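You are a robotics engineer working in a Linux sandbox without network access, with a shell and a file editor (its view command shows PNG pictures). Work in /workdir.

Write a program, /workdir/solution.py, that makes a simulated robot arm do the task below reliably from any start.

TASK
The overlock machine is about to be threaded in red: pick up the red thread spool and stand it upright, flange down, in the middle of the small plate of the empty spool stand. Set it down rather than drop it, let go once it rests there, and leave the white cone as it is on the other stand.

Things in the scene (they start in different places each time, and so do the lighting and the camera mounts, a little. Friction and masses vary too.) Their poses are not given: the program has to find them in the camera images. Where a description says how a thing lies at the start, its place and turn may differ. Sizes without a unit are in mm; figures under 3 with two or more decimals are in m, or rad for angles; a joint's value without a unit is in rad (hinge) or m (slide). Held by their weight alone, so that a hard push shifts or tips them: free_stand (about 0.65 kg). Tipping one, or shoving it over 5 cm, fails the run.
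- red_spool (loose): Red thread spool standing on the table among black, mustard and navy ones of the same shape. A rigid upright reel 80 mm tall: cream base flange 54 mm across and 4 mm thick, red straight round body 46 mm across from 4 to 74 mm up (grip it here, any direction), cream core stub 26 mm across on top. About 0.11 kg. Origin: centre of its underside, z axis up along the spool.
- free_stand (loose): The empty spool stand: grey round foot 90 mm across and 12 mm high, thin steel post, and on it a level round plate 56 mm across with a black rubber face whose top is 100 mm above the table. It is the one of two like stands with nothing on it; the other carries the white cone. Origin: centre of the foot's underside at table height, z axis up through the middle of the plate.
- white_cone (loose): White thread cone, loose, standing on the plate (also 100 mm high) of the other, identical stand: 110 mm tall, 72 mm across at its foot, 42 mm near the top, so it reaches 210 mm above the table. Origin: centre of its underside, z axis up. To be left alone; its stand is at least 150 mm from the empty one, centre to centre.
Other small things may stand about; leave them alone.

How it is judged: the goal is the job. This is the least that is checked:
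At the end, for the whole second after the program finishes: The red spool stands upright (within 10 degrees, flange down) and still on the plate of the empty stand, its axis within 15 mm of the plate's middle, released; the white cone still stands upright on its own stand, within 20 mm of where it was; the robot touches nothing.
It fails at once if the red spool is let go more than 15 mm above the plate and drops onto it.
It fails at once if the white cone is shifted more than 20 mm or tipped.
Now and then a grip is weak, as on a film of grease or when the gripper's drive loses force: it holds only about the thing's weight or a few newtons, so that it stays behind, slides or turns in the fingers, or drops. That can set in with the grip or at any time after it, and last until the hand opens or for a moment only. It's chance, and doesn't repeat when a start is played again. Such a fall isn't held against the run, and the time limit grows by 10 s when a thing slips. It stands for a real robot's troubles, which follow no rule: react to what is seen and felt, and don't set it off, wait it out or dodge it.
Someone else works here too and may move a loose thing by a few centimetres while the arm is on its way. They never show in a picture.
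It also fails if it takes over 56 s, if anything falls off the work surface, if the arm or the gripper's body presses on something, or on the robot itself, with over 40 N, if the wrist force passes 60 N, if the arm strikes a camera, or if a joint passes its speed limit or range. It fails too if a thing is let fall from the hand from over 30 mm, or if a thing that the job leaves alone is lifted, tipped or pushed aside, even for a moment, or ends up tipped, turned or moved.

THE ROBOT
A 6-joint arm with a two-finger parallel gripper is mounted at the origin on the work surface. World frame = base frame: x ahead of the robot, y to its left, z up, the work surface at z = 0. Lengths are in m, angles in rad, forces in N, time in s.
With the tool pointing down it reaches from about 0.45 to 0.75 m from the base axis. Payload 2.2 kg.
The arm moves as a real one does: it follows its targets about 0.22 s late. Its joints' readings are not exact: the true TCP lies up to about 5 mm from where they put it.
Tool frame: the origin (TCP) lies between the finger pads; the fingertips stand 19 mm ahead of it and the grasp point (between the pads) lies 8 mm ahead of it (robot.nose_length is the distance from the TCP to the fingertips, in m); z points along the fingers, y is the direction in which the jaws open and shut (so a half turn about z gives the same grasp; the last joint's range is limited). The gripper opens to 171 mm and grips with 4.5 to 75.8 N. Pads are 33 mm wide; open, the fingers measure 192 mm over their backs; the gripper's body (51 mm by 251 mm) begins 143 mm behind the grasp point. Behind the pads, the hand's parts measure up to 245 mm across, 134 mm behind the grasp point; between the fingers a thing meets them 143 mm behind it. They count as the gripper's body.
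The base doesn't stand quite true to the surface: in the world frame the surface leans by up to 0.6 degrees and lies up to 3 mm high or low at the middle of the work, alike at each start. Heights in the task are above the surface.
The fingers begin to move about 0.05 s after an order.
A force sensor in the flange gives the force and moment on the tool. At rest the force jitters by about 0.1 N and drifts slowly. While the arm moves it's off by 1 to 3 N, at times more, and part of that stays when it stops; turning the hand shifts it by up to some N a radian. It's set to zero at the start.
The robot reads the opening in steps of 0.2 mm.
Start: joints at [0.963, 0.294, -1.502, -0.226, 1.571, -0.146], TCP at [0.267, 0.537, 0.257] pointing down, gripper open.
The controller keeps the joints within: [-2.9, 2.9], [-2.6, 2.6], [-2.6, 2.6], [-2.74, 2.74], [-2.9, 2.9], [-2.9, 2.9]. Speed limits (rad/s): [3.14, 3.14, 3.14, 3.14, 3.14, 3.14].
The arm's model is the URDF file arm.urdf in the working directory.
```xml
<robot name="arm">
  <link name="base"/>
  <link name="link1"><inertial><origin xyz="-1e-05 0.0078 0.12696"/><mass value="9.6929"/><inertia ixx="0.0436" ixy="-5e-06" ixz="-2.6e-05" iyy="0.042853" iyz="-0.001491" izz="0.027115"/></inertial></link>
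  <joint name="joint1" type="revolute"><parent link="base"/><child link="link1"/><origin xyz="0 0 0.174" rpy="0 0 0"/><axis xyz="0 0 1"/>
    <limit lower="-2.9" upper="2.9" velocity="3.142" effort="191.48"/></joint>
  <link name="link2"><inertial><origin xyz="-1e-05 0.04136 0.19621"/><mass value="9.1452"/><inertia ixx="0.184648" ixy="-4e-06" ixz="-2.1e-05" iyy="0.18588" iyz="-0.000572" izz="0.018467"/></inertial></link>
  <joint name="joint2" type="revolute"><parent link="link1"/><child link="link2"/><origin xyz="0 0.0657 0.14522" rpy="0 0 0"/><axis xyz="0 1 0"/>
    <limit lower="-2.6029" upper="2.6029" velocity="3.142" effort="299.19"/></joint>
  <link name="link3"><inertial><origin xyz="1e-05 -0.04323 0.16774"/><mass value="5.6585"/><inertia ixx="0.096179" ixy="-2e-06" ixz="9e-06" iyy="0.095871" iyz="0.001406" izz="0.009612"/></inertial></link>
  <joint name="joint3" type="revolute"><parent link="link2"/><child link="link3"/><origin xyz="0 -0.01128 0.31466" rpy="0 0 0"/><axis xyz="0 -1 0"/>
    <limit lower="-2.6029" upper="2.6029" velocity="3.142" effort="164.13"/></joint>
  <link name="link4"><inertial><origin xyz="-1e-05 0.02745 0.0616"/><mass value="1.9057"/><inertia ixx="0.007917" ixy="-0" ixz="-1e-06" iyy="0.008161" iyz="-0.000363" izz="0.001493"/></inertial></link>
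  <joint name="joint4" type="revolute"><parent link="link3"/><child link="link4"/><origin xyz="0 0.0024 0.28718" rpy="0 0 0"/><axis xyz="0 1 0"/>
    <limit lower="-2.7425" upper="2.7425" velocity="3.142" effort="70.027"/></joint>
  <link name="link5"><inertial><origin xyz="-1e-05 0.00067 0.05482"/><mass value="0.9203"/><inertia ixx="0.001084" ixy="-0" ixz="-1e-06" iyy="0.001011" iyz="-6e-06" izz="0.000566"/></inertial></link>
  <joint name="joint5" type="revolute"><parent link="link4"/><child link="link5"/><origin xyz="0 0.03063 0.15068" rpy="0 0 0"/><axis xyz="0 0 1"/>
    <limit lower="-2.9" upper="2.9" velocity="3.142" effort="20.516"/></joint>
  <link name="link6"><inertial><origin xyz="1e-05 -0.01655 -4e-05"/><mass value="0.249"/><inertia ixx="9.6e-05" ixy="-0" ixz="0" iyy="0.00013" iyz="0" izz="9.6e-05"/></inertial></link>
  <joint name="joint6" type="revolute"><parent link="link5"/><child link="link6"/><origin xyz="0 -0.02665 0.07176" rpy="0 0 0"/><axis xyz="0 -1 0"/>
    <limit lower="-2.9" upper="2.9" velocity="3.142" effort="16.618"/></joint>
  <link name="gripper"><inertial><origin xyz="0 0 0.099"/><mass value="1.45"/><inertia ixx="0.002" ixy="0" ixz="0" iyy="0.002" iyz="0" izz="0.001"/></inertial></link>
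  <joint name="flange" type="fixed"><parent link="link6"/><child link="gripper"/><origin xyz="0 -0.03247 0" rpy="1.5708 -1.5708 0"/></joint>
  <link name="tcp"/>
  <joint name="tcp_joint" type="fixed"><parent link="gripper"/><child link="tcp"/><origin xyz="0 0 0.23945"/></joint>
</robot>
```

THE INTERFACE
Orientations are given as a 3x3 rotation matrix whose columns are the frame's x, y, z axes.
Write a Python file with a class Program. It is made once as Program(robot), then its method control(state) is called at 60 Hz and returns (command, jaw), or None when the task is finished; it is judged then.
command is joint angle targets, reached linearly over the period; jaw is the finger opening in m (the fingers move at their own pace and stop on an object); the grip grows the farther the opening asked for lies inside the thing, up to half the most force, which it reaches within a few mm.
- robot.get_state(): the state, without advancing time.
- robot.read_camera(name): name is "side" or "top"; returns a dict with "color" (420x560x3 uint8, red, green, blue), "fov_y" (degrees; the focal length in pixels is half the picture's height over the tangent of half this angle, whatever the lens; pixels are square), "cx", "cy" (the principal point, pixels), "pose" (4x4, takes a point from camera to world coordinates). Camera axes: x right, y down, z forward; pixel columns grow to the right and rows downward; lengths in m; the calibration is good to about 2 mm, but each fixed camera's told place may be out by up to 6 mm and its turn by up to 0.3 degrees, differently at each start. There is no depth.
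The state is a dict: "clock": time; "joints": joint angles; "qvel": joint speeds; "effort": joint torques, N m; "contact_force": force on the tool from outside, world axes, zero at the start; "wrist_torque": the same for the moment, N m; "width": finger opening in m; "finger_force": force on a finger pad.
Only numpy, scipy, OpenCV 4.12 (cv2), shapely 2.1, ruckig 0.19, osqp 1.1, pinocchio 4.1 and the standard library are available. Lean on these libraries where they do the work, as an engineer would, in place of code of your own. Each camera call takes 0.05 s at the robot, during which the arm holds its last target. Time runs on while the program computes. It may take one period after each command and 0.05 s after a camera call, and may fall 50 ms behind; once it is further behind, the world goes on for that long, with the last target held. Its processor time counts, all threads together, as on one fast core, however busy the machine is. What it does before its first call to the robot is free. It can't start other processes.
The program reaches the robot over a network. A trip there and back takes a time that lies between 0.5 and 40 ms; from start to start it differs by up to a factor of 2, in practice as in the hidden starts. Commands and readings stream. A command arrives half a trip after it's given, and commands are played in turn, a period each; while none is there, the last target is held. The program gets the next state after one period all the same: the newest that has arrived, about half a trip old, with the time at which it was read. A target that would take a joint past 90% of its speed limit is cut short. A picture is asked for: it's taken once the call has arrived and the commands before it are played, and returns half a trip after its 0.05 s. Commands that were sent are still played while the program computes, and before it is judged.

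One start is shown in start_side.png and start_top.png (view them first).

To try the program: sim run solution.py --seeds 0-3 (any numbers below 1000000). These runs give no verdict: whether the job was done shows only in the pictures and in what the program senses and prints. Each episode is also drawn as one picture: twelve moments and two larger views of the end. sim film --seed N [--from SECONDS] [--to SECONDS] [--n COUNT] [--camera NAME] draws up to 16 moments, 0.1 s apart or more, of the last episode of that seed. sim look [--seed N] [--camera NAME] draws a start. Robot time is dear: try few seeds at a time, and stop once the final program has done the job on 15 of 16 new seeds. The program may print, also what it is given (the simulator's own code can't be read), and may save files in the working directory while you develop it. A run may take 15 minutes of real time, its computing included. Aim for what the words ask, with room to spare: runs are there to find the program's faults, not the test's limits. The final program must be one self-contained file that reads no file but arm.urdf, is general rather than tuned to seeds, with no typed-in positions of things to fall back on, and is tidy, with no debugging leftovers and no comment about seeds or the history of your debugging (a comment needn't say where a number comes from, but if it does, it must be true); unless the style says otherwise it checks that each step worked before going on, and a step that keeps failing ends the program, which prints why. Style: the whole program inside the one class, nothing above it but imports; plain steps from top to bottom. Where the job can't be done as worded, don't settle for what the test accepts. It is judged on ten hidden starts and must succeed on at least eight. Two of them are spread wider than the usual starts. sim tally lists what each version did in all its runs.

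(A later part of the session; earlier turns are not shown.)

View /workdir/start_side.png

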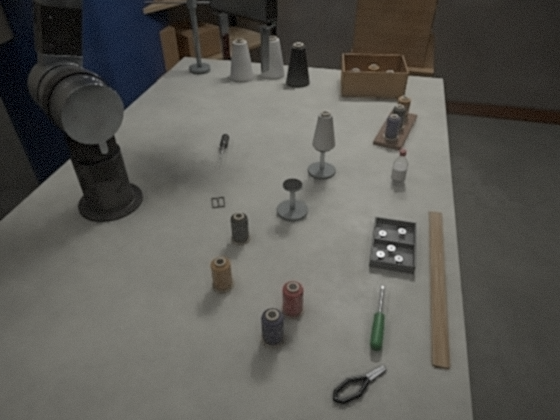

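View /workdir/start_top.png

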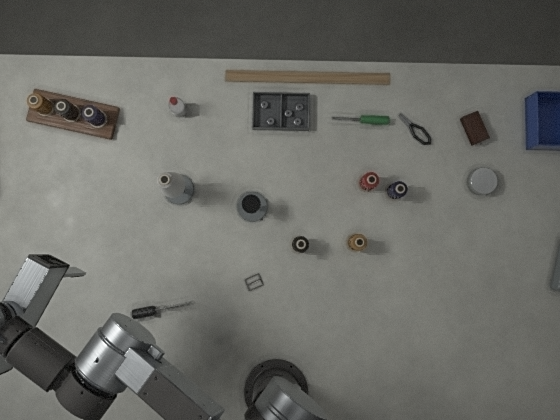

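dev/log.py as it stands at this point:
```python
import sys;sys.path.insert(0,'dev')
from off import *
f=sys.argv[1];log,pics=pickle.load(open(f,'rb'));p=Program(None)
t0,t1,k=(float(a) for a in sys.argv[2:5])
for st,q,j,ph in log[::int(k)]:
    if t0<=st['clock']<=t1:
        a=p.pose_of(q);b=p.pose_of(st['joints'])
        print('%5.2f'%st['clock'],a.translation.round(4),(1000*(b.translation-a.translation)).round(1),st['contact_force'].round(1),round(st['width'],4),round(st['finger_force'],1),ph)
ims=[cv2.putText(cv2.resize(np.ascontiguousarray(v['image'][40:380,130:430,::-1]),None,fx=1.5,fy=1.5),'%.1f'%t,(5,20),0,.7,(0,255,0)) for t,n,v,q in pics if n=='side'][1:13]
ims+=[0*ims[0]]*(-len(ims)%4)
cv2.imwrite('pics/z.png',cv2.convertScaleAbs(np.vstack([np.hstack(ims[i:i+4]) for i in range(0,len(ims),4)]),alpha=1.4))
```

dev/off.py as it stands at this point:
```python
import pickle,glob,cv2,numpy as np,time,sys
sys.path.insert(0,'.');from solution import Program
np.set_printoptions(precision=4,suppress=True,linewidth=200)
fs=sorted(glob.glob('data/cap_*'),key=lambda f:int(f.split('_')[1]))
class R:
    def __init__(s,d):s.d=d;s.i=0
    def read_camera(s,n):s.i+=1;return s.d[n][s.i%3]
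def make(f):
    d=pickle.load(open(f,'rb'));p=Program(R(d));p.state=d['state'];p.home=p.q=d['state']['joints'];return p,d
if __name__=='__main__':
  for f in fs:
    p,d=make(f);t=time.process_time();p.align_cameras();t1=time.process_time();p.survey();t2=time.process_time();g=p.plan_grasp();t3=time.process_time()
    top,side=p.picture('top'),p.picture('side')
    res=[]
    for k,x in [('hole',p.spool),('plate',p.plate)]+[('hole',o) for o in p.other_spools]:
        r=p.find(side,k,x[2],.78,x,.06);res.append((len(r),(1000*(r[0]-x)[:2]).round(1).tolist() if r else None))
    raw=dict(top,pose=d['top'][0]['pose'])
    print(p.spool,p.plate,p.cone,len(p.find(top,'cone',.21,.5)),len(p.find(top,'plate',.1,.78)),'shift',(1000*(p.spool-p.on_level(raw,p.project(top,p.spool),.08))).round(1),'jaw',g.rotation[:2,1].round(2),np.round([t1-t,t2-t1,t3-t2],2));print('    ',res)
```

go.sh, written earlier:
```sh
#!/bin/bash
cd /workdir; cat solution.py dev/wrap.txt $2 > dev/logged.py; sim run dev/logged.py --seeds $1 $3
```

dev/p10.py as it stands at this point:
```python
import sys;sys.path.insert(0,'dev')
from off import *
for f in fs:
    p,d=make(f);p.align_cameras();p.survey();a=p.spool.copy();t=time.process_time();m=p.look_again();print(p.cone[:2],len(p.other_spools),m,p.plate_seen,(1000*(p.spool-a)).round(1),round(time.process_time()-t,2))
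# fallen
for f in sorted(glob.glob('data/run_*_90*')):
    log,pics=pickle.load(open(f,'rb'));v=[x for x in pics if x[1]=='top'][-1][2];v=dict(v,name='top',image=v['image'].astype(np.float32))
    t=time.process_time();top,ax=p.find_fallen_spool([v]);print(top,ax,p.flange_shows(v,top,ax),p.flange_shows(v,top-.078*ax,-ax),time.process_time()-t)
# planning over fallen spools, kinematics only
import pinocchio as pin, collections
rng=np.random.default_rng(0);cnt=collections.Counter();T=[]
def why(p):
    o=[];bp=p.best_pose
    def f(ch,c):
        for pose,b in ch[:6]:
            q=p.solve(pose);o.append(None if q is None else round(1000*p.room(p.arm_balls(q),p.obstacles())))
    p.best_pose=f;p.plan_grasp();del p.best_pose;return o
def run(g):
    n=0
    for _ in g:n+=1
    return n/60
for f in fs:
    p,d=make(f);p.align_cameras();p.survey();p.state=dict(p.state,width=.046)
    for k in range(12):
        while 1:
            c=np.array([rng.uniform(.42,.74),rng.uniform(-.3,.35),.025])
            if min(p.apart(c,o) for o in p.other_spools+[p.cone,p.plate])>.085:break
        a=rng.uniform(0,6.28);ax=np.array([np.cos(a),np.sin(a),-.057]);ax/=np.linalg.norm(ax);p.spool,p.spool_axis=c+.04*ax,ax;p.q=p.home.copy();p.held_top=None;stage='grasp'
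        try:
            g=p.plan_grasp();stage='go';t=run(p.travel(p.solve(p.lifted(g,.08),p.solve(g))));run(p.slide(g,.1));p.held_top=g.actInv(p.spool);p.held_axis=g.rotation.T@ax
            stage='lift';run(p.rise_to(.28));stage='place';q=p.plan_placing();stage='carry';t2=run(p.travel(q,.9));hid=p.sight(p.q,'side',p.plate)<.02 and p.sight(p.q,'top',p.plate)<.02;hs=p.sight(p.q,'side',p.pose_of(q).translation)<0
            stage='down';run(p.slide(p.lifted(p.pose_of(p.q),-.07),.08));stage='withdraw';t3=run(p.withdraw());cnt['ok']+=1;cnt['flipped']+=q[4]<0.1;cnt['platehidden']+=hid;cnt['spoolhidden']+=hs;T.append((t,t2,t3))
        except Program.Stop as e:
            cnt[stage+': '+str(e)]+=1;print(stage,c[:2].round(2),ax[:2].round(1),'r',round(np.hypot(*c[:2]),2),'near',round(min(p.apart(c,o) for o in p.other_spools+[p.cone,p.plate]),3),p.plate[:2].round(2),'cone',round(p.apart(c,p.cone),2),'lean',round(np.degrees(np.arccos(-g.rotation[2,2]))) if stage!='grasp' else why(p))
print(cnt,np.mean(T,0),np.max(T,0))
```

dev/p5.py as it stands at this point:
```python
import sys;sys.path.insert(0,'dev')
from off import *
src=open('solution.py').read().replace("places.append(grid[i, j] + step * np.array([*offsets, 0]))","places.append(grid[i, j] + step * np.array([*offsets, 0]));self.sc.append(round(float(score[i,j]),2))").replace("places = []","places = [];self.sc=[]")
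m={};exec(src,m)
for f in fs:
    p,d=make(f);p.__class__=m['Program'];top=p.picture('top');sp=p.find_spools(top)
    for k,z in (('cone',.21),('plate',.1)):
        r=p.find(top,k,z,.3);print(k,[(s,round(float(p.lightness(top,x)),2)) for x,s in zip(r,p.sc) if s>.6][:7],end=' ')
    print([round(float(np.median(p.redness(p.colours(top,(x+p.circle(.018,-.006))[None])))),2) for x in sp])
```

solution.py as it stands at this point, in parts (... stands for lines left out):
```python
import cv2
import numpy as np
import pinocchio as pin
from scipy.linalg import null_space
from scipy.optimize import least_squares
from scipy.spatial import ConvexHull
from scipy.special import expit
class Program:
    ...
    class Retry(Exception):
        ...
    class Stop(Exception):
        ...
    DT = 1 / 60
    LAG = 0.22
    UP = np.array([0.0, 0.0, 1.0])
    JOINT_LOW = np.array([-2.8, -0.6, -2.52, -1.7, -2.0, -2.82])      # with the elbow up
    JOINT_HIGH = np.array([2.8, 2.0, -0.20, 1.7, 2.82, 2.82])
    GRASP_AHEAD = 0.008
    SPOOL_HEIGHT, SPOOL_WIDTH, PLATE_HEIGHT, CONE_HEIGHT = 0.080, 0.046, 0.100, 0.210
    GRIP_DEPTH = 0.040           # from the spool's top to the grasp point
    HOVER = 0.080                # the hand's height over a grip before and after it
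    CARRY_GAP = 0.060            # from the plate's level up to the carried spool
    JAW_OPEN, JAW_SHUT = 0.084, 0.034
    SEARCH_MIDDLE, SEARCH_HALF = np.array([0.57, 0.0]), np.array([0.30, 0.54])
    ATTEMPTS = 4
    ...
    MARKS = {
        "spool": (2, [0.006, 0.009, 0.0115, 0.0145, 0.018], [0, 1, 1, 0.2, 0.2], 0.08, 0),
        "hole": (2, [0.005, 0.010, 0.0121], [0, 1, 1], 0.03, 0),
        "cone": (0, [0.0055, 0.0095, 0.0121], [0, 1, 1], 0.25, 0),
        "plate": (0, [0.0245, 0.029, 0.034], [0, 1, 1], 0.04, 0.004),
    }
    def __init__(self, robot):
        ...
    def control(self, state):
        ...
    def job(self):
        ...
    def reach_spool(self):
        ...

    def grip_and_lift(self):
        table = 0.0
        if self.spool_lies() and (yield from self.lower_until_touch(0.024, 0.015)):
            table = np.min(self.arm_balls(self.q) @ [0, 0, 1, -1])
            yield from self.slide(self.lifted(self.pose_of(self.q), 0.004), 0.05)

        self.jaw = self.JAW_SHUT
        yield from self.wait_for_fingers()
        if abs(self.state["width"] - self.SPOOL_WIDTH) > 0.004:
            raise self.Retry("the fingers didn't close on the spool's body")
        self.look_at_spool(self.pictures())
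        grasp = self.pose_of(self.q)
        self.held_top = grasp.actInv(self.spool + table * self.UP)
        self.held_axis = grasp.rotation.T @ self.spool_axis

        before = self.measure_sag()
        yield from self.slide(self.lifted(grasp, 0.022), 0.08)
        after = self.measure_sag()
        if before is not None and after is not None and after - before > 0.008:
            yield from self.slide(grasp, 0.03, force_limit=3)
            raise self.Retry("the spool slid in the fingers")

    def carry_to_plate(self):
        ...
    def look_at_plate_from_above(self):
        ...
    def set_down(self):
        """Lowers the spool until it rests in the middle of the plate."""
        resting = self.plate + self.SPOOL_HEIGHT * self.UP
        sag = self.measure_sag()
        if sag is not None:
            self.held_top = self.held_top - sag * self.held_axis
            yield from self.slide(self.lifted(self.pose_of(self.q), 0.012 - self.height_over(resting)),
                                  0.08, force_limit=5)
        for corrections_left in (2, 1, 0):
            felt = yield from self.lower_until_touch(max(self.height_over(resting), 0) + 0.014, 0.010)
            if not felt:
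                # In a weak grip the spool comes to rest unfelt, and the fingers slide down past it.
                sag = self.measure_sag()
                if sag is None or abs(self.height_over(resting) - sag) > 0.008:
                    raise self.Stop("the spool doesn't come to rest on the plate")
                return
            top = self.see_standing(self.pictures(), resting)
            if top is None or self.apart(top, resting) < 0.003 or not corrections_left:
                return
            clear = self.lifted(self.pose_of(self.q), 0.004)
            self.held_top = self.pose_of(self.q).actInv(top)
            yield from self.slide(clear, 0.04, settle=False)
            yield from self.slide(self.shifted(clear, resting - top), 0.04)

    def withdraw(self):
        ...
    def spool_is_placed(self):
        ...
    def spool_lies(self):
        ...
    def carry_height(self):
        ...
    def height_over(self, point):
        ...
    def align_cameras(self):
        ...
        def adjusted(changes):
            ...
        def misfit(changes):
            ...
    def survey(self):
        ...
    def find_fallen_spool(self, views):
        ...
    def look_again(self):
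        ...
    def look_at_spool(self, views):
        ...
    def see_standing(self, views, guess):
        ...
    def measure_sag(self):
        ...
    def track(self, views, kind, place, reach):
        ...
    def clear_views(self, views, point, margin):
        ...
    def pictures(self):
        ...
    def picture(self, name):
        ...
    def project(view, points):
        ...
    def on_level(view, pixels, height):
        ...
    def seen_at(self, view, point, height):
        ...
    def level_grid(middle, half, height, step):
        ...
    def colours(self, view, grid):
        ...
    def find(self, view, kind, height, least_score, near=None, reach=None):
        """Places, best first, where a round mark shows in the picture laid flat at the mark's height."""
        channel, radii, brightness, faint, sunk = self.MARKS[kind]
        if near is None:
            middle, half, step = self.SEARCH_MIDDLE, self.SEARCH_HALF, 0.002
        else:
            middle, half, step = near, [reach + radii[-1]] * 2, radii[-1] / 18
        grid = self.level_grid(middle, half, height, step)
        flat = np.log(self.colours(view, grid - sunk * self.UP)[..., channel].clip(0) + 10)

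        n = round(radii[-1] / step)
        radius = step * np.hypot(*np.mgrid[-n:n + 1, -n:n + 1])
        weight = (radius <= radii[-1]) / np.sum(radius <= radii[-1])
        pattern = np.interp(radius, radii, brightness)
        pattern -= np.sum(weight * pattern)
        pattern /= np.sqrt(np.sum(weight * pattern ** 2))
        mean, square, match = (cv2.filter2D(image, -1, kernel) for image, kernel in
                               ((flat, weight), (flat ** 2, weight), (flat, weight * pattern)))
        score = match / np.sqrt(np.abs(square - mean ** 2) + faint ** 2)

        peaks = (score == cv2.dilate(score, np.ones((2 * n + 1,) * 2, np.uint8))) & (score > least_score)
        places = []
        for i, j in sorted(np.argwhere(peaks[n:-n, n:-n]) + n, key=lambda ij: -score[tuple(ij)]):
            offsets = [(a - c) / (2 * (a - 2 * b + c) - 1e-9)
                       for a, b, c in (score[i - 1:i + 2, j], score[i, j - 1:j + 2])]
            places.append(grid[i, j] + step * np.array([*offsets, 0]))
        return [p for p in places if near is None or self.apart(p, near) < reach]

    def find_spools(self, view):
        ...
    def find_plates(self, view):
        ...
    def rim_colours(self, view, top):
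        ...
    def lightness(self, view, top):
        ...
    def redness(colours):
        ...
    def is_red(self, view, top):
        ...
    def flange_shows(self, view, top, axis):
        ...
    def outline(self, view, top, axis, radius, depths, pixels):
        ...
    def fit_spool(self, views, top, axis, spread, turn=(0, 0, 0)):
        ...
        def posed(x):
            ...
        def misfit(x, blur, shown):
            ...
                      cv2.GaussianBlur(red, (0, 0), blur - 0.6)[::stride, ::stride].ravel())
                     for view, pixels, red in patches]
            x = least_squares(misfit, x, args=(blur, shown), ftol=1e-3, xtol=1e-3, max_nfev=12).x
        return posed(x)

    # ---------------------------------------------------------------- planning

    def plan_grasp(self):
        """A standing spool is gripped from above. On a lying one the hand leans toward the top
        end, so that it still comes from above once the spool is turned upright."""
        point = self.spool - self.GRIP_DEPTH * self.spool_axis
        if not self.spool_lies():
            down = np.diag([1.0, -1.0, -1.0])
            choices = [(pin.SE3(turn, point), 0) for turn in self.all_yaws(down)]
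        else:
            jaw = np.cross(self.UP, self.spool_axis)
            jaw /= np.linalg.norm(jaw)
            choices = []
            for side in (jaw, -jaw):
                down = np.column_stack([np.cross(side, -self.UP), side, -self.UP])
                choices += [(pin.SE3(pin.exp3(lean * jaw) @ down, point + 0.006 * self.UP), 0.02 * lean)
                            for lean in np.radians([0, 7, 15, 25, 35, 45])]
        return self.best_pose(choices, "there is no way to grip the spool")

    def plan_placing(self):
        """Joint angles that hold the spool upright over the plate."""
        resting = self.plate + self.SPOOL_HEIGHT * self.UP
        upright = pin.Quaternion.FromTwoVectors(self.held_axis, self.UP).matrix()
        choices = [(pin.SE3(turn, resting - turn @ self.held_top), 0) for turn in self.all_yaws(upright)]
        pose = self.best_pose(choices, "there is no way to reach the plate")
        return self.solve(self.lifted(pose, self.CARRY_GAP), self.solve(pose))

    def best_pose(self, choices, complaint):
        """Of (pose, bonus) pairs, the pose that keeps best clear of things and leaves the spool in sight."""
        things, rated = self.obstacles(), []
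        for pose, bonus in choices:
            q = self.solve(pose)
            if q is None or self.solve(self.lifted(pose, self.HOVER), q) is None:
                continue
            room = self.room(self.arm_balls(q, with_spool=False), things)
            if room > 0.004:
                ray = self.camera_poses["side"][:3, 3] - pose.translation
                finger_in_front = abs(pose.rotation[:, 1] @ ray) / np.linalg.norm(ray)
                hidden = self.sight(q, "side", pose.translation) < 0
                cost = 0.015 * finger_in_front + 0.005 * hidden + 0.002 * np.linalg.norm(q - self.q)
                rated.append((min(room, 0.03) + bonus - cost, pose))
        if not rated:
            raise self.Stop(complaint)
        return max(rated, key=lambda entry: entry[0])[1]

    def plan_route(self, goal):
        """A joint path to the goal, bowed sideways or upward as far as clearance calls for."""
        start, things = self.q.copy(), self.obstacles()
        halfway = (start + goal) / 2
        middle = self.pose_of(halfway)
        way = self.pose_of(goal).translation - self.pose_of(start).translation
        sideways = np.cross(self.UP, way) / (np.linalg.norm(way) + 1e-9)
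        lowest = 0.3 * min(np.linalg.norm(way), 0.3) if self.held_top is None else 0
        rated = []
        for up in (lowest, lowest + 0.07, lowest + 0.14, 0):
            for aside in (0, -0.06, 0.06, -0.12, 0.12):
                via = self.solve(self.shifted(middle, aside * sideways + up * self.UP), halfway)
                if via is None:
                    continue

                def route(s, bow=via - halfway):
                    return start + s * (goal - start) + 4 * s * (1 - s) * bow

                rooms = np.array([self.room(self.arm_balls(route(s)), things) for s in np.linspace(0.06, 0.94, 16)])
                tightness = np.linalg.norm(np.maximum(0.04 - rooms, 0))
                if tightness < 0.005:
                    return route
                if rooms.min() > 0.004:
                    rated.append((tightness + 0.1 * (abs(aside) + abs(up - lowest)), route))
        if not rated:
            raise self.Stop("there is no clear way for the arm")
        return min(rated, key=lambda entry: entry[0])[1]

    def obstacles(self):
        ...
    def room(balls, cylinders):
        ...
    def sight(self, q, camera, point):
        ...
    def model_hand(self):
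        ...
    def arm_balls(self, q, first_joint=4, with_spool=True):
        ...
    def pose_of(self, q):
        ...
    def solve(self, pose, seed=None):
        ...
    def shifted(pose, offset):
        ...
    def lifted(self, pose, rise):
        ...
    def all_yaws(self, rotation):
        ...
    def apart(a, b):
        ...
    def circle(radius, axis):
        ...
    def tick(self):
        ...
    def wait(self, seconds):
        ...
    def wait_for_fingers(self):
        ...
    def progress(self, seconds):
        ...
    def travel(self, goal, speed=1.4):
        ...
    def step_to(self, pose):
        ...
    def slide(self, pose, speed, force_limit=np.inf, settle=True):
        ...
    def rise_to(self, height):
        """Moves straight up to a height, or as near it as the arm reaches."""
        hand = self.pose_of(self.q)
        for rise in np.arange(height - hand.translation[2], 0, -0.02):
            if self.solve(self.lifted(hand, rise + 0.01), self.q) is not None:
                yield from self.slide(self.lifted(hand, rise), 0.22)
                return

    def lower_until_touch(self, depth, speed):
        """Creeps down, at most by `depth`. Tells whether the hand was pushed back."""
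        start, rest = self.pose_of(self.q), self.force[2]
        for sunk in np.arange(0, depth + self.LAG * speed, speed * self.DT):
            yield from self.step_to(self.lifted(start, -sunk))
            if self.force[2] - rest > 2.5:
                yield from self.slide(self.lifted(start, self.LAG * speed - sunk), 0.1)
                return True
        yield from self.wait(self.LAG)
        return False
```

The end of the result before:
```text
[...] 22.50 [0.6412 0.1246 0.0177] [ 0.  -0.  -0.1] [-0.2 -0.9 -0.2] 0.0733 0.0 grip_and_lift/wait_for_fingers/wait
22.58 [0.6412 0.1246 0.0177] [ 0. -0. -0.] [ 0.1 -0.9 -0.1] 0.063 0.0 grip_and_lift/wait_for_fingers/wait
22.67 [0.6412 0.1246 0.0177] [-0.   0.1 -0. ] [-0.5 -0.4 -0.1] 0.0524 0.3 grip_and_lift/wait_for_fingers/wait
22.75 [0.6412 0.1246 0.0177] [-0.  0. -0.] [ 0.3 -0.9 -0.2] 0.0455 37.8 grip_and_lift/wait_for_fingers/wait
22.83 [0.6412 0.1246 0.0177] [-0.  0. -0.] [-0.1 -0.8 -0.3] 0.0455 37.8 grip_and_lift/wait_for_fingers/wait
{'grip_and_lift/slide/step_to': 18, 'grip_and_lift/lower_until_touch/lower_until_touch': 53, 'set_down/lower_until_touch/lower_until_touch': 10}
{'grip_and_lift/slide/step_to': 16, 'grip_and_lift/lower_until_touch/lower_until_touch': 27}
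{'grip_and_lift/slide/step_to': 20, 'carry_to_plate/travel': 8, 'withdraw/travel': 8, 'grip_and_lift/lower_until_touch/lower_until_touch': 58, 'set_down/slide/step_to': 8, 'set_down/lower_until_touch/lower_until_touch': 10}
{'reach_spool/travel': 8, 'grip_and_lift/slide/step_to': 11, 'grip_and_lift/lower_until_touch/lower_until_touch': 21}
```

```bash
cd /workdir; python3 - <<'E'
s=open('solution.py').read()
a=s.index("        table = 0.0\n");b=s.index("        self.jaw = self.JAW_SHUT")
s=s[:a]+s[b:]
s=s.replace("grasp.actInv(self.spool + table * self.UP)","grasp.actInv(self.spool)")
s=s.replace("self.lower_until_touch(max(self.height_over(resting), 0) + 0.014, 0.010)","self.lower_until_touch(max(self.height_over(resting), 0) + 0.014)")
s=s.replace("def lower_until_touch(self, depth, speed):","def lower_until_touch(self, depth, speed=0.010):")
s=s.replace("0.012 - self.height_over","0.013 - self.height_over")
a=s.index("    def plan_grasp");b=s.index("    def plan_route")
s=s[:a]+'''    def plan_grasp(self):
        """A standing spool is gripped from above. On a lying one the hand leans toward the top
        end where it can, so that it still comes from above once the spool is turned upright."""
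        point = self.spool - self.GRIP_DEPTH * self.spool_axis
        if self.spool_lies():
            jaw = np.cross(self.UP, self.spool_axis)
            jaw /= np.linalg.norm(jaw)
            choices = []
            for side in (jaw, -jaw):
                down = np.column_stack([np.cross(side, -self.UP), side, -self.UP])
                choices += [(pin.SE3(pin.exp3(lean * jaw) @ down, point + 0.006 * lean * self.UP), 0.02 * lean)
                            for lean in np.radians([0, 7, 15, 25, 35, 45])]
        else:
            choices = [(pin.SE3(turn, point), 0) for turn in self.all_yaws(np.diag([1.0, -1.0, -1.0]))]
        for grasp in self.ranked(choices):
            if self.placings(grasp.actInv(self.spool), grasp.rotation.T @ self.spool_axis):
                return grasp
        raise self.Stop("there is no way to grip the spool and stand it on the plate")

    def placings(self, held_top, held_axis):
        """Hand poses, best first, that stand a spool held like this on the plate."""
        resting = self.plate + self.SPOOL_HEIGHT * self.UP
        upright = pin.Quaternion.FromTwoVectors(held_axis, self.UP).matrix()
        return self.ranked([(pin.SE3(turn, resting - turn @ held_top), 0) for turn in self.all_yaws(upright)])

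    def plan_placing(self):
        """Joint angles that hold the spool upright over the plate."""
        poses = self.placings(self.held_top, self.held_axis)
        if not poses:
            raise self.Stop("there is no way to reach the plate")
        return self.solve(self.lifted(poses[0], self.CARRY_GAP), self.solve(poses[0]))

    def ranked(self, choices):
        """The usable poses of (pose, bonus) pairs; first those with most room that leave the spool in sight."""
        things, rated = self.obstacles(), []
        for pose, bonus in choices:
            q = self.solve(pose)
            if q is None or any(self.solve(self.lifted(pose, rise), q) is None for rise in (self.HOVER, -0.02)):
                continue
            room = self.room(self.arm_balls(q, with_spool=False), things)
            if room > 0.004:
                ray = self.camera_poses["side"][:3, 3] - pose.translation
                finger_in_front = abs(pose.rotation[:, 1] @ ray) / np.linalg.norm(ray)
                hidden = self.sight(q, "side", pose.translation) < 0
                cost = 0.015 * finger_in_front + 0.005 * hidden + 0.002 * np.linalg.norm(q - self.q)
                rated.append((min(room, 0.03) + bonus - cost, pose))
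        return [pose for _, pose in sorted(rated, key=lambda entry: -entry[0])]

'''+s[b:]
open('solution.py','w').write(s)
s=open('dev/p10.py').read()
s=s.replace("else why(p)","else None")
open('dev/p10.py','w').write(s)
E
python3 dev/p10.py | tail -n +17; dev/go.sh 100-107
```

```text
grasp [0.58 0.04] [ 0.2 -1. ] r 0.58 near 0.092 [0.49 0.03] cone 0.3 lean None
grasp [0.72 0.33] [1.  0.1] r 0.79 near 0.14 [0.49 0.03] cone 0.14 lean None
grasp [0.68 0.3 ] [-0.1  1. ] r 0.74 near 0.109 [0.49 0.03] cone 0.11 lean None
grasp [ 0.59 -0.01] [ 0.9 -0.4] r 0.59 near 0.085 [0.49 0.03] cone 0.36 lean None
grasp [0.55 0.29] [1.  0.3] r 0.62 near 0.098 [0.53 0.39] cone 0.2 lean None
grasp [0.67 0.34] [-0.8 -0.5] r 0.75 near 0.101 [0.46 0.07] cone 0.1 lean None
grasp [0.44 0.17] [0.9 0.5] r 0.47 near 0.09 [0.5 0.4] cone 0.09 lean None
grasp [0.48 0.23] [-1.   0.1] r 0.53 near 0.12 [0.5 0.4] cone 0.12 lean None
grasp [0.52 0.35] [ 0.2 -1. ] r 0.63 near 0.089 [0.5  0.08] cone 0.09 lean None
grasp [0.44 0.01] [-0.9  0.4] r 0.44 near 0.091 [0.5  0.08] cone 0.38 lean None
carry [0.66 0.15] [ 0.9 -0.5] r 0.68 near 0.116 [0.61 0.25] cone 0.14 lean 25
grasp [0.61 0.18] [-1.  -0.1] r 0.63 near 0.123 [0.45 0.14] cone 0.12 lean None
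grasp [0.51 0.17] [-0.9 -0.4] r 0.54 near 0.1 [0.65 0.31] cone 0.1 lean None
grasp [0.64 0.07] [-0.7 -0.7] r 0.64 near 0.098 [0.65 0.31] cone 0.1 lean None
grasp [ 0.51 -0.3 ] [-0.2 -1. ] r 0.59 near 0.09 [0.46 0.21] cone 0.63 lean None
Counter({'ok': 129, 'flipped': np.int64(25), 'grasp: there is no way to grip the spool and stand it on the plate': 14, 'spoolhidden': np.int64(12), 'carry: there is no clear way for the arm': 1, 'platehidden': np.int64(0)}) [2.2683 2.9868 3.8224] [4.7  6.75 4.55]
seed 100: ran (19.17 s, 0.28 s of it while the program computed)
  peaks (forces smoothed over 0.04 s; joint_speed as a share of its limit): {'wrist_N': 9.07, 'joint_speed': 0.63}
  printed:
     0.00 survey [ 0.5705 -0.1193  0.08  ] [0. 0. 1.] [0.5958 0.1479 0.1   ] [0.6155 0.3497 0.21  ] 3
     5.37 standing [-0.8 -0.4] jaw [-0.94 -0.34]
     5.37 sag mm -1.7 w 0.0455 f 37.9
     6.54 sag mm -1.8 w 0.0455 f 37.9
     9.78 sag mm -0.4 w 0.0455 f 37.9
    13.92 touch True after mm 13.6
    13.92 standing [0.2 0.9] jaw [-0.98 -0.2 ]
    17.70 survey [0.596  0.1492 0.18  ] [0. 0. 1.] [0.5957 0.1469 0.1   ] [0.6155 0.3496 0.21  ] 3
    The red spool stands 2 mm from the plate's middle.
    17.70 END spool [0.596  0.1492 0.18  ] plate [0.5957 0.1469 0.1   ] off mm [0.3 2.4]
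    /workdir/data/run_1799215831_26151.pkl
seed 101: ran (29.09 s, 0.3 s of it while the program computed)
  peaks (forces smoothed over 0.04 s; joint_speed as a share of its limit): {'wrist_N': 9.6, 'joint_speed': 0.64}
  printed:
     0.00 survey [ 0.4452 -0.3237  0.08  ] [0. 0. 1.] [0.4921 0.2553 0.1   ] [0.548  0.1253 0.21  ] 3
     5.90 standing [1.5 0.9] jaw [-0.87 -0.5 ]
     5.90 sag mm -6.3 w 0.0455 f 37.9
     7.06 sag mm -6.5 w 0.0455 f 37.9
    13.17 look moved= False plate_seen False [0. 0.] [0. 0.]
    17.19 sag mm -3.5 w 0.0455 f 37.9
    21.05 touch True after mm 11.5
    21.05 standing [-2.2  7.3] jaw [-0.98 -0.22]
    23.77 touch True after mm 4.0
    23.77 standing [-1.1 -0.1] jaw [-0.98 -0.22]
    27.61 survey [0.4936 0.2518 0.18  ] [0. 0. 1.] [0.492  0.2552 0.1   ] [0.548  0.1253 0.21  ] 3
    The red spool stands 4 mm from the plate's middle.
    27.61 END spool [0.4936 0.2518 0.18  ] plate [0.492  0.2552 0.1   ] off mm [ 1.5 -3.4]
    /workdir/data/run_1799215842_26154.pkl
seed 102: ran (20.79 s, 0.31 s of it while the program computed)
  peaks (forces smoothed over 0.04 s; joint_speed as a share of its limit): {'wrist_N': 10.76, 'joint_speed': 0.63}; upsets: ['red_spool was moved 26 mm at 1.9 s']
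  printed:
     0.00 survey [ 0.5094 -0.1412  0.08  ] [0. 0. 1.] [0.4859 0.2155 0.1   ] [0.576  0.3532 0.21  ] 3
     2.68 look moved= True plate_seen True [-24.9   9. ] [0.2 0. ]
     6.92 standing [ 4.2 -0.3] jaw [0.98 0.17]
     6.92 sag mm -2.4 w 0.0455 f 37.9
     8.08 sag mm 0.0 w 0.0455 f 37.9
    11.78 sag mm -2.8 w 0.0455 f 37.9
    15.78 touch True after mm 12.0
    15.78 standing [-0.5  2.5] jaw [0.96 0.28]
    19.31 survey [0.4859 0.2178 0.18  ] [0. 0. 1.] [0.4864 0.2153 0.1   ] [0.576  0.3531 0.21  ] 3
    The red spool stands 3 mm from the plate's middle.
    19.31 END spool [0.4859 0.2178 0.18  ] plate [0.4864 0.2153 0.1   ] off mm [-0.5  2.6]
    /workdir/data/run_1799215832_26152.pkl
seed 103: ran (29.93 s, 0.33 s of it while the program computed)
  peaks (forces smoothed over 0.04 s; joint_speed as a share of its limit): {'wrist_N': 2.91, 'joint_speed': 0.65}; upsets: ['red_spool was moved 18 mm at 2.3 s']
  printed:
     0.00 survey [0.5793 0.0102 0.08  ] [0. 0. 1.] [0.4964 0.2334 0.1   ] [0.5016 0.0767 0.21  ] 3
     3.27 look moved= True plate_seen True [  0.4 -17.6] [ 0.1 -0. ]
     7.58 standing [-0.1  0.1] jaw [-0.98 -0.17]
     7.58 sag mm -1.4 w 0.0455 f 37.9
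     8.78 sag mm -1.0 w 0.0457 f 15.4
    13.36 look moved= False plate_seen False [0. 0.] [0. 0.]
    17.43 sag mm -2.9 w 0.0457 f 15.4
    21.42 touch True after mm 12.8
    21.42 standing [-2.2  5.2] jaw [-0.99 -0.16]
    24.42 touch True after mm 6.5
    24.42 standing [-0.4 -1.3] jaw [-0.99 -0.16]
    28.42 survey [0.4968 0.2279 0.18  ] [0. 0. 1.] [0.4964 0.2334 0.1   ] [0.5017 0.0766 0.21  ] 3
    The red spool stands 6 mm from the plate's middle.
    28.42 END spool [0.4968 0.2279 0.18  ] plate [0.4964 0.2334 0.1   ] off mm [ 0.4 -5.5]
    /workdir/data/run_1799215848_26156.pkl
seed 104: ran (20.2 s, 0.25 s of it while the program computed)
  peaks (forces smoothed over 0.04 s; joint_speed as a share of its limit): {'wrist_N': 3.54, 'joint_speed': 0.63}
  printed:
     0.00 survey [ 0.4199 -0.2644  0.08  ] [0. 0. 1.] [0.4926 0.0878 0.1   ] [0.5671 0.3097 0.21  ] 3
     5.86 standing [-1.6 -0.7] jaw [-0.87 -0.5 ]
     5.86 sag mm -0.9 w 0.0455 f 37.9
     7.06 sag mm -1.6 w 0.0455 f 29.2
    10.88 sag mm -1.4 w 0.0455 f 29.2
    15.00 touch True after mm 13.1
    15.00 standing [-2.8  0.1] jaw [-0.98 -0.19]
    18.71 survey [0.49   0.0879 0.18  ] [0. 0. 1.] [0.4928 0.0881 0.1   ] [0.5672 0.3097 0.21  ] 3
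    The red spool stands 3 mm from the plate's middle.
    18.71 END spool [0.49   0.0879 0.18  ] plate [0.4928 0.0881 0.1   ] off mm [-2.9 -0.2]
    /workdir/data/run_1799215861_30765.pkl
seed 105: stopped at 56.00 s: out of time (56.0 s, 0.52 s of it while the program computed)
  peaks (forces smoothed over 0.04 s; joint_speed as a share of its limit): {'wrist_N': 2.21, 'joint_speed': 0.57}; upsets: ['red_spool was moved 29 mm at 2.3 s']
  printed:
     0.00 survey [ 0.4749 -0.3014  0.08  ] [0. 0. 1.] [0.5882 0.2283 0.1   ] [0.534  0.3362 0.21  ] 3
     3.08 look moved= True plate_seen True [22.1 18.5] [0. 0.]
     6.58 look moved= True plate_seen True [3.  4.7] [-0.  0.]
     9.18 look moved= True plate_seen True [-3.1 -5.8] [ 0.  -0.1]
    12.68 look moved= True plate_seen True [3.1 6.2] [ 0.  -0.1]
    18.06 survey [ 0.4973 -0.2827  0.08  ] [0. 0. 1.] [0.5882 0.2282 0.1   ] [0.534  0.3362 0.21  ] 3
    Attempt failed: things keep moving
    22.83 look moved= True plate_seen True [2.6 5.6] [0.1 0. ]
    25.44 look moved= True plate_seen True [-3.  -5.3] [-0.1  0. ]
    28.99 look moved= True plate_seen True [3.8 5.3] [ 0.1 -0.1]
    31.60 look moved= True plate_seen True [-3.9 -6.4] [-0. -0.]
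    35.83 survey [ 0.4972 -0.2828  0.08  ] [0. 0. 1.] [0.5882 0.2283 0.1   ] [0.534  0.3362 0.21  ] 3
    Attempt failed: things keep moving
    40.63 look moved= True plate_seen True [2.6 5.3] [ 0. -0.]
    43.23 look moved= True plate_seen True [-2.8 -5.1] [ 0. -0.]
    47.53 standing [2.  8.7] jaw [-0.17 -0.98]
    47.53 sag mm -2.4 w 0.0455 f 37.9
    48.69 sag mm -3.0 w 0.0455 f 37.9
    52.79 sag mm -2.4 w 0.0455 f 37.9
seed 106: ran (19.79 s, 0.22 s of it while the program computed)
  peaks (forces smoothed over 0.04 s; joint_speed as a share of its limit): {'wrist_N': 8.25, 'joint_speed': 0.64}
  printed:
     0.00 survey [ 0.6252 -0.2104  0.08  ] [0. 0. 1.] [0.6871 0.2114 0.1   ] [0.5598 0.0535 0.21  ] 3
     5.47 standing [4.1 0.8] jaw [-0.98 -0.17]
     5.47 sag mm -8.0 w 0.0455 f 37.9
     6.67 sag mm -7.5 w 0.0455 f 37.9
    10.27 sag mm -2.7 w 0.0455 f 37.9
    14.32 touch True after mm 12.1
    14.32 standing [-0.8  0.4] jaw [-1.   -0.03]
    18.32 survey [0.6869 0.2124 0.18  ] [0. 0. 1.] [0.6867 0.2109 0.1   ] [0.5598 0.0536 0.21  ] 3
    The red spool stands 2 mm from the plate's middle.
    18.32 END spool [0.6869 0.2124 0.18  ] plate [0.6867 0.2109 0.1   ] off mm [0.2 1.5]
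    /workdir/data/run_1799215872_31991.pkl
seed 107: ran (22.57 s, 0.25 s of it while the program computed)
  peaks (forces smoothed over 0.04 s; joint_speed as a share of its limit): {'wrist_N': 12.29, 'joint_speed': 0.61}
  printed:
     0.00 survey [ 0.6543 -0.2083  0.08  ] [0. 0. 1.] [0.4901 0.0902 0.1   ] [0.5468 0.3    0.21  ] 3
     5.42 standing [ 2.1 -0.6] jaw [-0.98  0.17]
     5.42 sag mm -5.2 w 0.0455 f 37.9
     6.59 sag mm -3.7 w 0.0455 f 37.9
    10.51 sag mm -0.3 w 0.0455 f 37.9
    14.68 touch True after mm 14.0
    14.68 standing [ 0.4 -3. ] jaw [-0.94 -0.33]
    17.47 touch True after mm 4.5
    17.47 standing [ 0.7 -0. ] jaw [-0.94 -0.33]
    21.08 survey [0.4906 0.0912 0.18  ] [0. 0. 1.] [0.4897 0.0899 0.1   ] [0.5468 0.3    0.21  ] 3
    The red spool stands 2 mm from the plate's middle.
    21.08 END spool [0.4906 0.0912 0.18  ] plate [0.4897 0.0899 0.1   ] off mm [0.9 1.3]
    /workdir/data/run_1799215882_382.pkl
seed 100 drawn, picture: /workdir/pics/film_30_100.png
seed 101 drawn, picture: /workdir/pics/film_30_101.png
seed 102 drawn, picture: /workdir/pics/film_30_102.png
seed 103 drawn, picture: /workdir/pics/film_30_103.png
seed 104 drawn, picture: /workdir/pics/film_30_104.png
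seed 105 drawn, picture: /workdir/pics/film_30_105.png
seed 106 drawn, picture: /workdir/pics/film_30_106.png
seed 107 drawn, picture: /workdir/pics/film_30_107.png
8 run
```

```bash
cd /workdir; sim film --seed 105 --from 5 --to 14 --n 4; python3 dev/log.py data/run_*_26156.pkl 0 0 5
```

View /workdir/pics/film_30_105.png

View /workdir/pics/z.png

```text
picture: /workdir/pics/part_1_105.png
 0.00 [0.2643 0.5326 0.2432] [-0. -0. -0.] [0. 0. 0.] 0.1714 0.0 reach_spool/travel/tick
```

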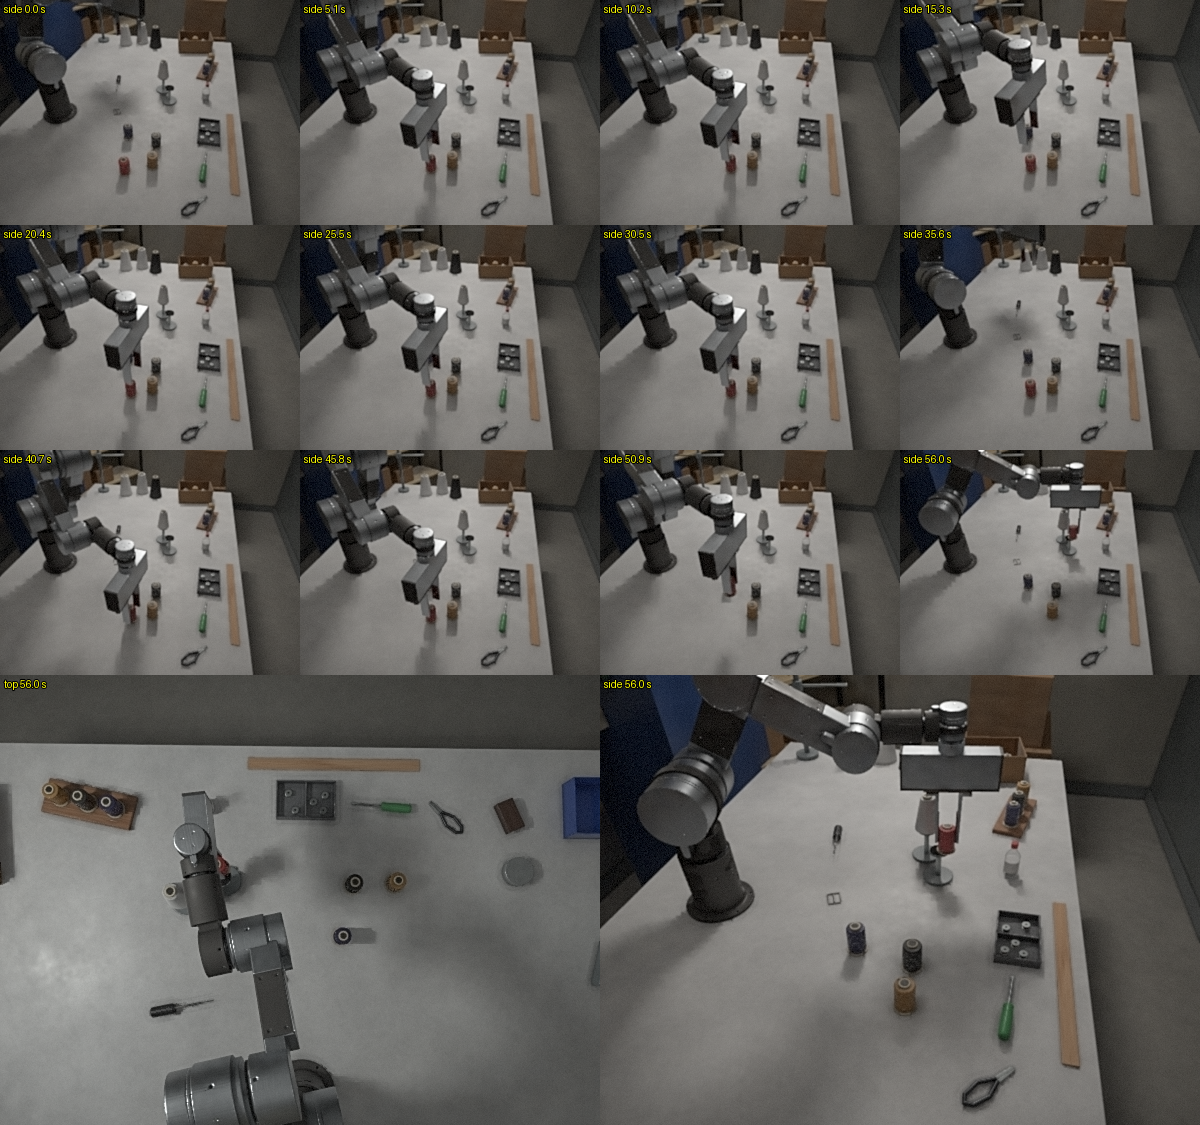

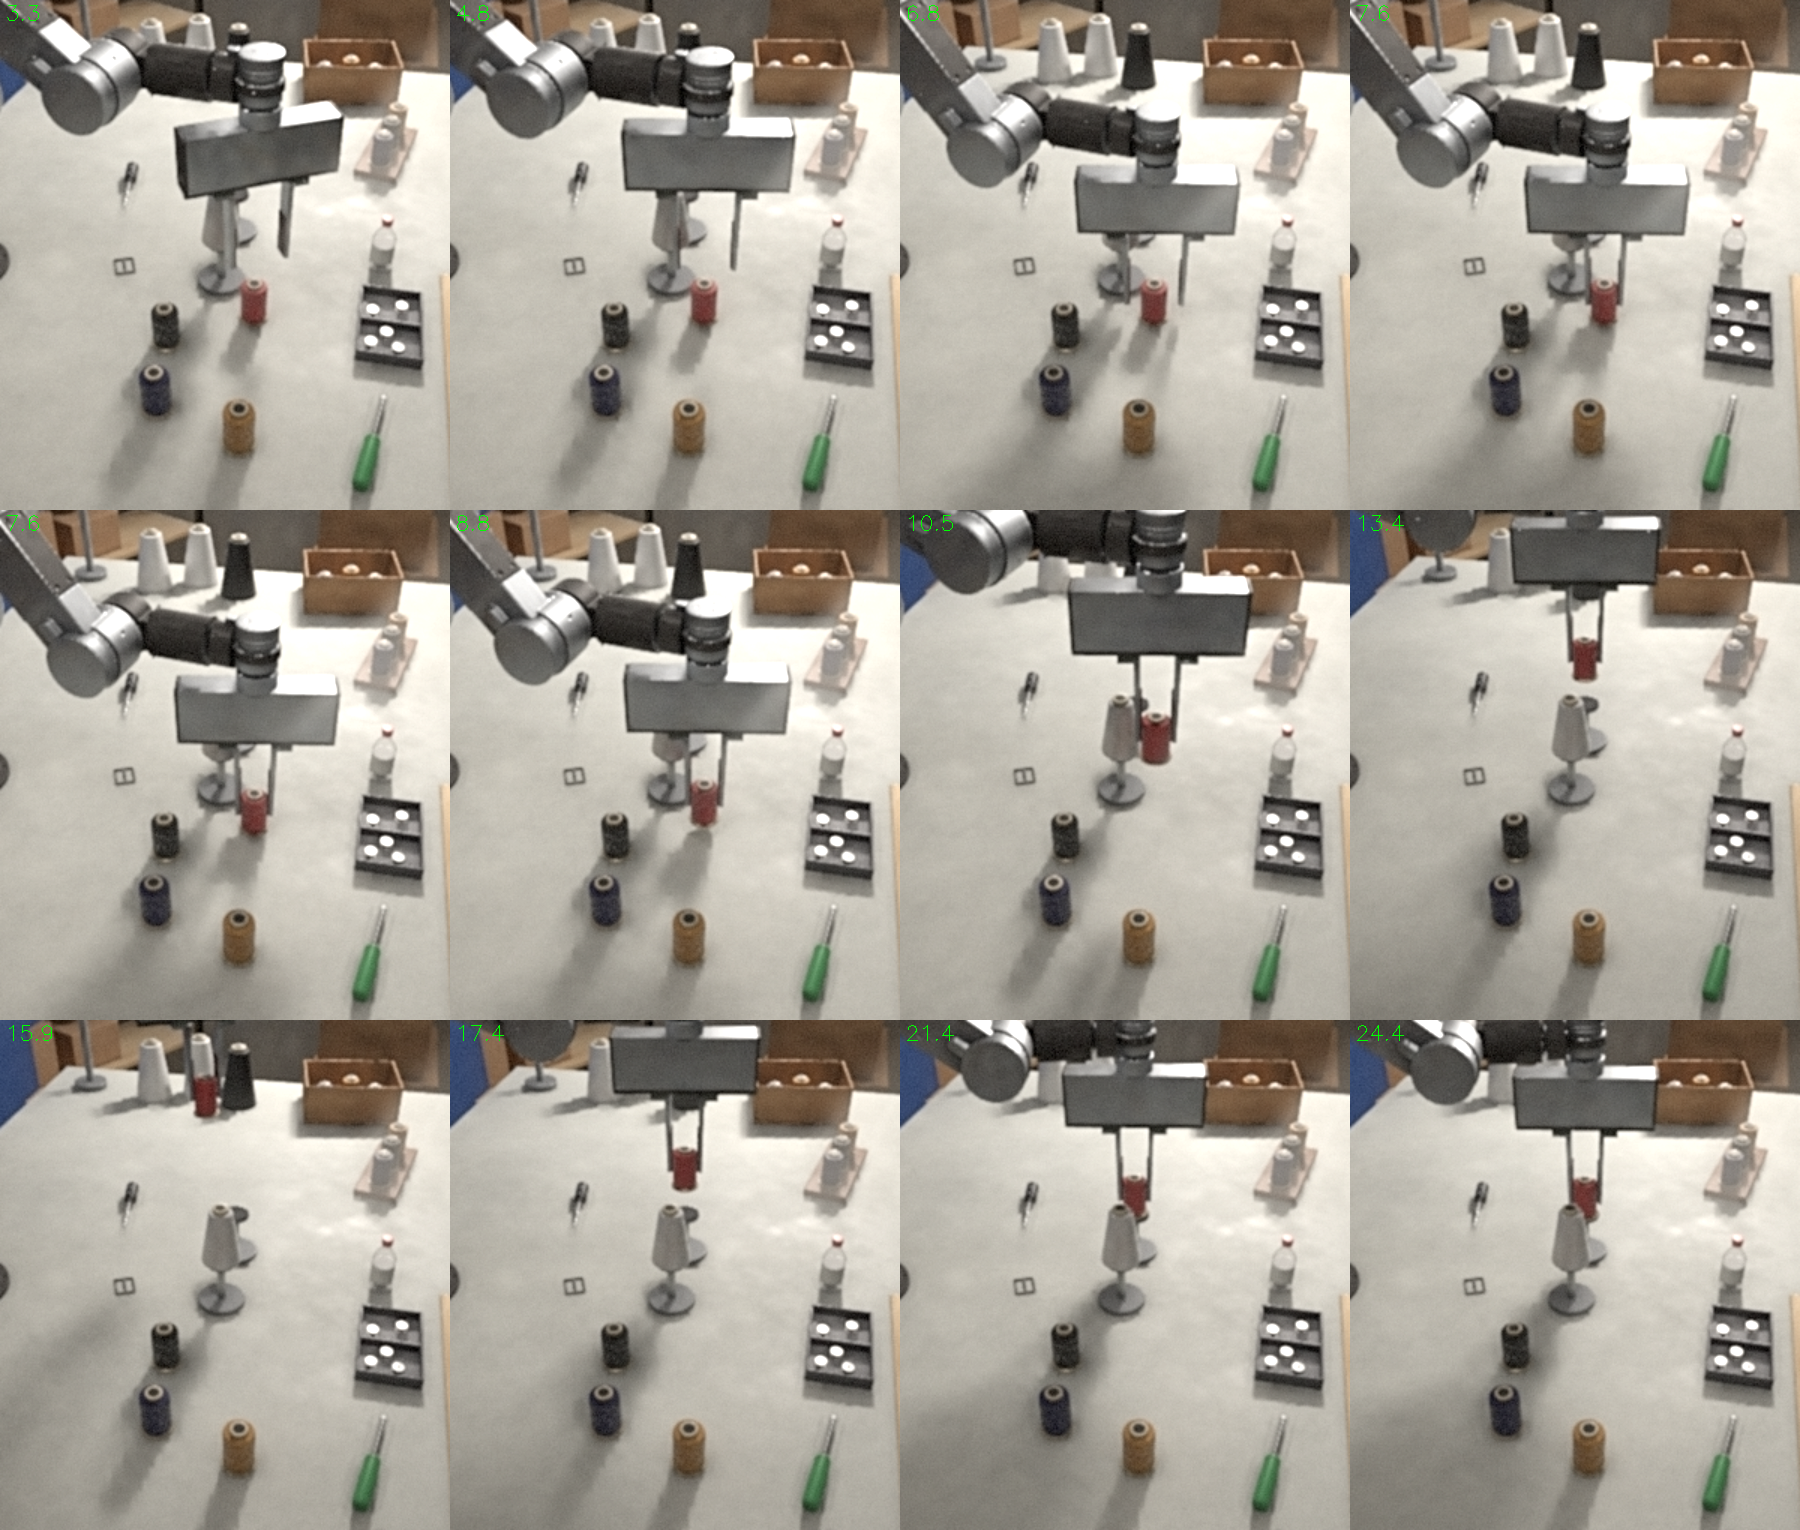

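```bash
cd /workdir; cat > dev/p11.py <<'E'
import sys;sys.path.insert(0,'dev')
from off import *
src=open('solution.py').read().replace("places.append(grid[i, j] + step * np.array([*offsets, 0]))","places.append(grid[i, j] + step * np.array([*offsets, 0]));self.sc.append(round(float(score[i,j]),2))").replace("places = []","places = [];self.sc=[]")
m={};exec(src,m);p=m['Program'](None);ims=[]
for f in sorted(glob.glob('data/run_*')):
    log,pics=pickle.load(open(f,'rb'));fl=lambda v:dict(v,image=v['image'].astype(np.float32))
    if '_90' in f or pics[-1][1]!='top':continue
    top=fl(pics[-1][2]);side=fl(pics[-2][2]);sp=[x for x in p.find_spools(top) if p.is_red(top,x)]
    if not sp or pics[-2][1]!='side':continue
    x=p.seen_at(top,sp[0],.18);r=p.find(side,'hole',.18,.4,x,.015);fit=p.fit_spool([side],x,p.UP,(.02,.02,0))
    print(f[-9:],x[:2],p.sc,[(1000*(a-x)[:2]).round(1) for a in r],'fit',(1000*(fit[0]-x)[:2]).round(1))
    u=p.project(side,x).astype(int);ims.append(cv2.resize(pics[-2][2]['image'][u[1]-10:u[1]+35,u[0]-15:u[0]+15,::-1],None,fx=5,fy=5,interpolation=cv2.INTER_CUBIC))
cv2.imwrite('pics/z.png',cv2.convertScaleAbs(np.hstack(ims),alpha=1.4))
E
python3 dev/p11.py
```

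View /workdir/pics/z.png

```text
_5017.pkl [0.4604 0.0736] [0.48] [] fit [ 3.6 -3.4]
_5019.pkl [0.6376 0.3325] [0.86] [array([ 0.1, -0.1])] fit [4.2 0.1]
16589.pkl [0.5036 0.0782] [0.73] [array([-1.5, -0.9])] fit [-0.3  2.4]
16583.pkl [0.4875 0.0323] [0.87] [array([-1.1,  0.5])] fit [-0.4  0.3]
16591.pkl [0.5001 0.3954] [0.72] [array([-1.9, -0.2])] fit [1.1 2.9]
26151.pkl [0.596  0.1492] [0.86] [array([-0.1, -1.5])] fit [ 0.3 -1.1]
26152.pkl [0.4859 0.2178] [] [] fit [ 0.1 -0. ]
26154.pkl [0.4936 0.2518] [] [] fit [-2.4  2.3]
26156.pkl [0.4968 0.2279] [0.68] [array([-0.8,  0.7])] fit [-0.9  4.6]
30765.pkl [0.49   0.0879] [0.8] [array([0.1, 0.2])] fit [-0.2  0.3]
31991.pkl [0.6869 0.2124] [0.88] [array([-1. , -1.2])] fit [-0.3 -1.2]
2_382.pkl [0.4906 0.0912] [0.85] [array([-0.2, -1.3])] fit [-0.6  0. ]
```

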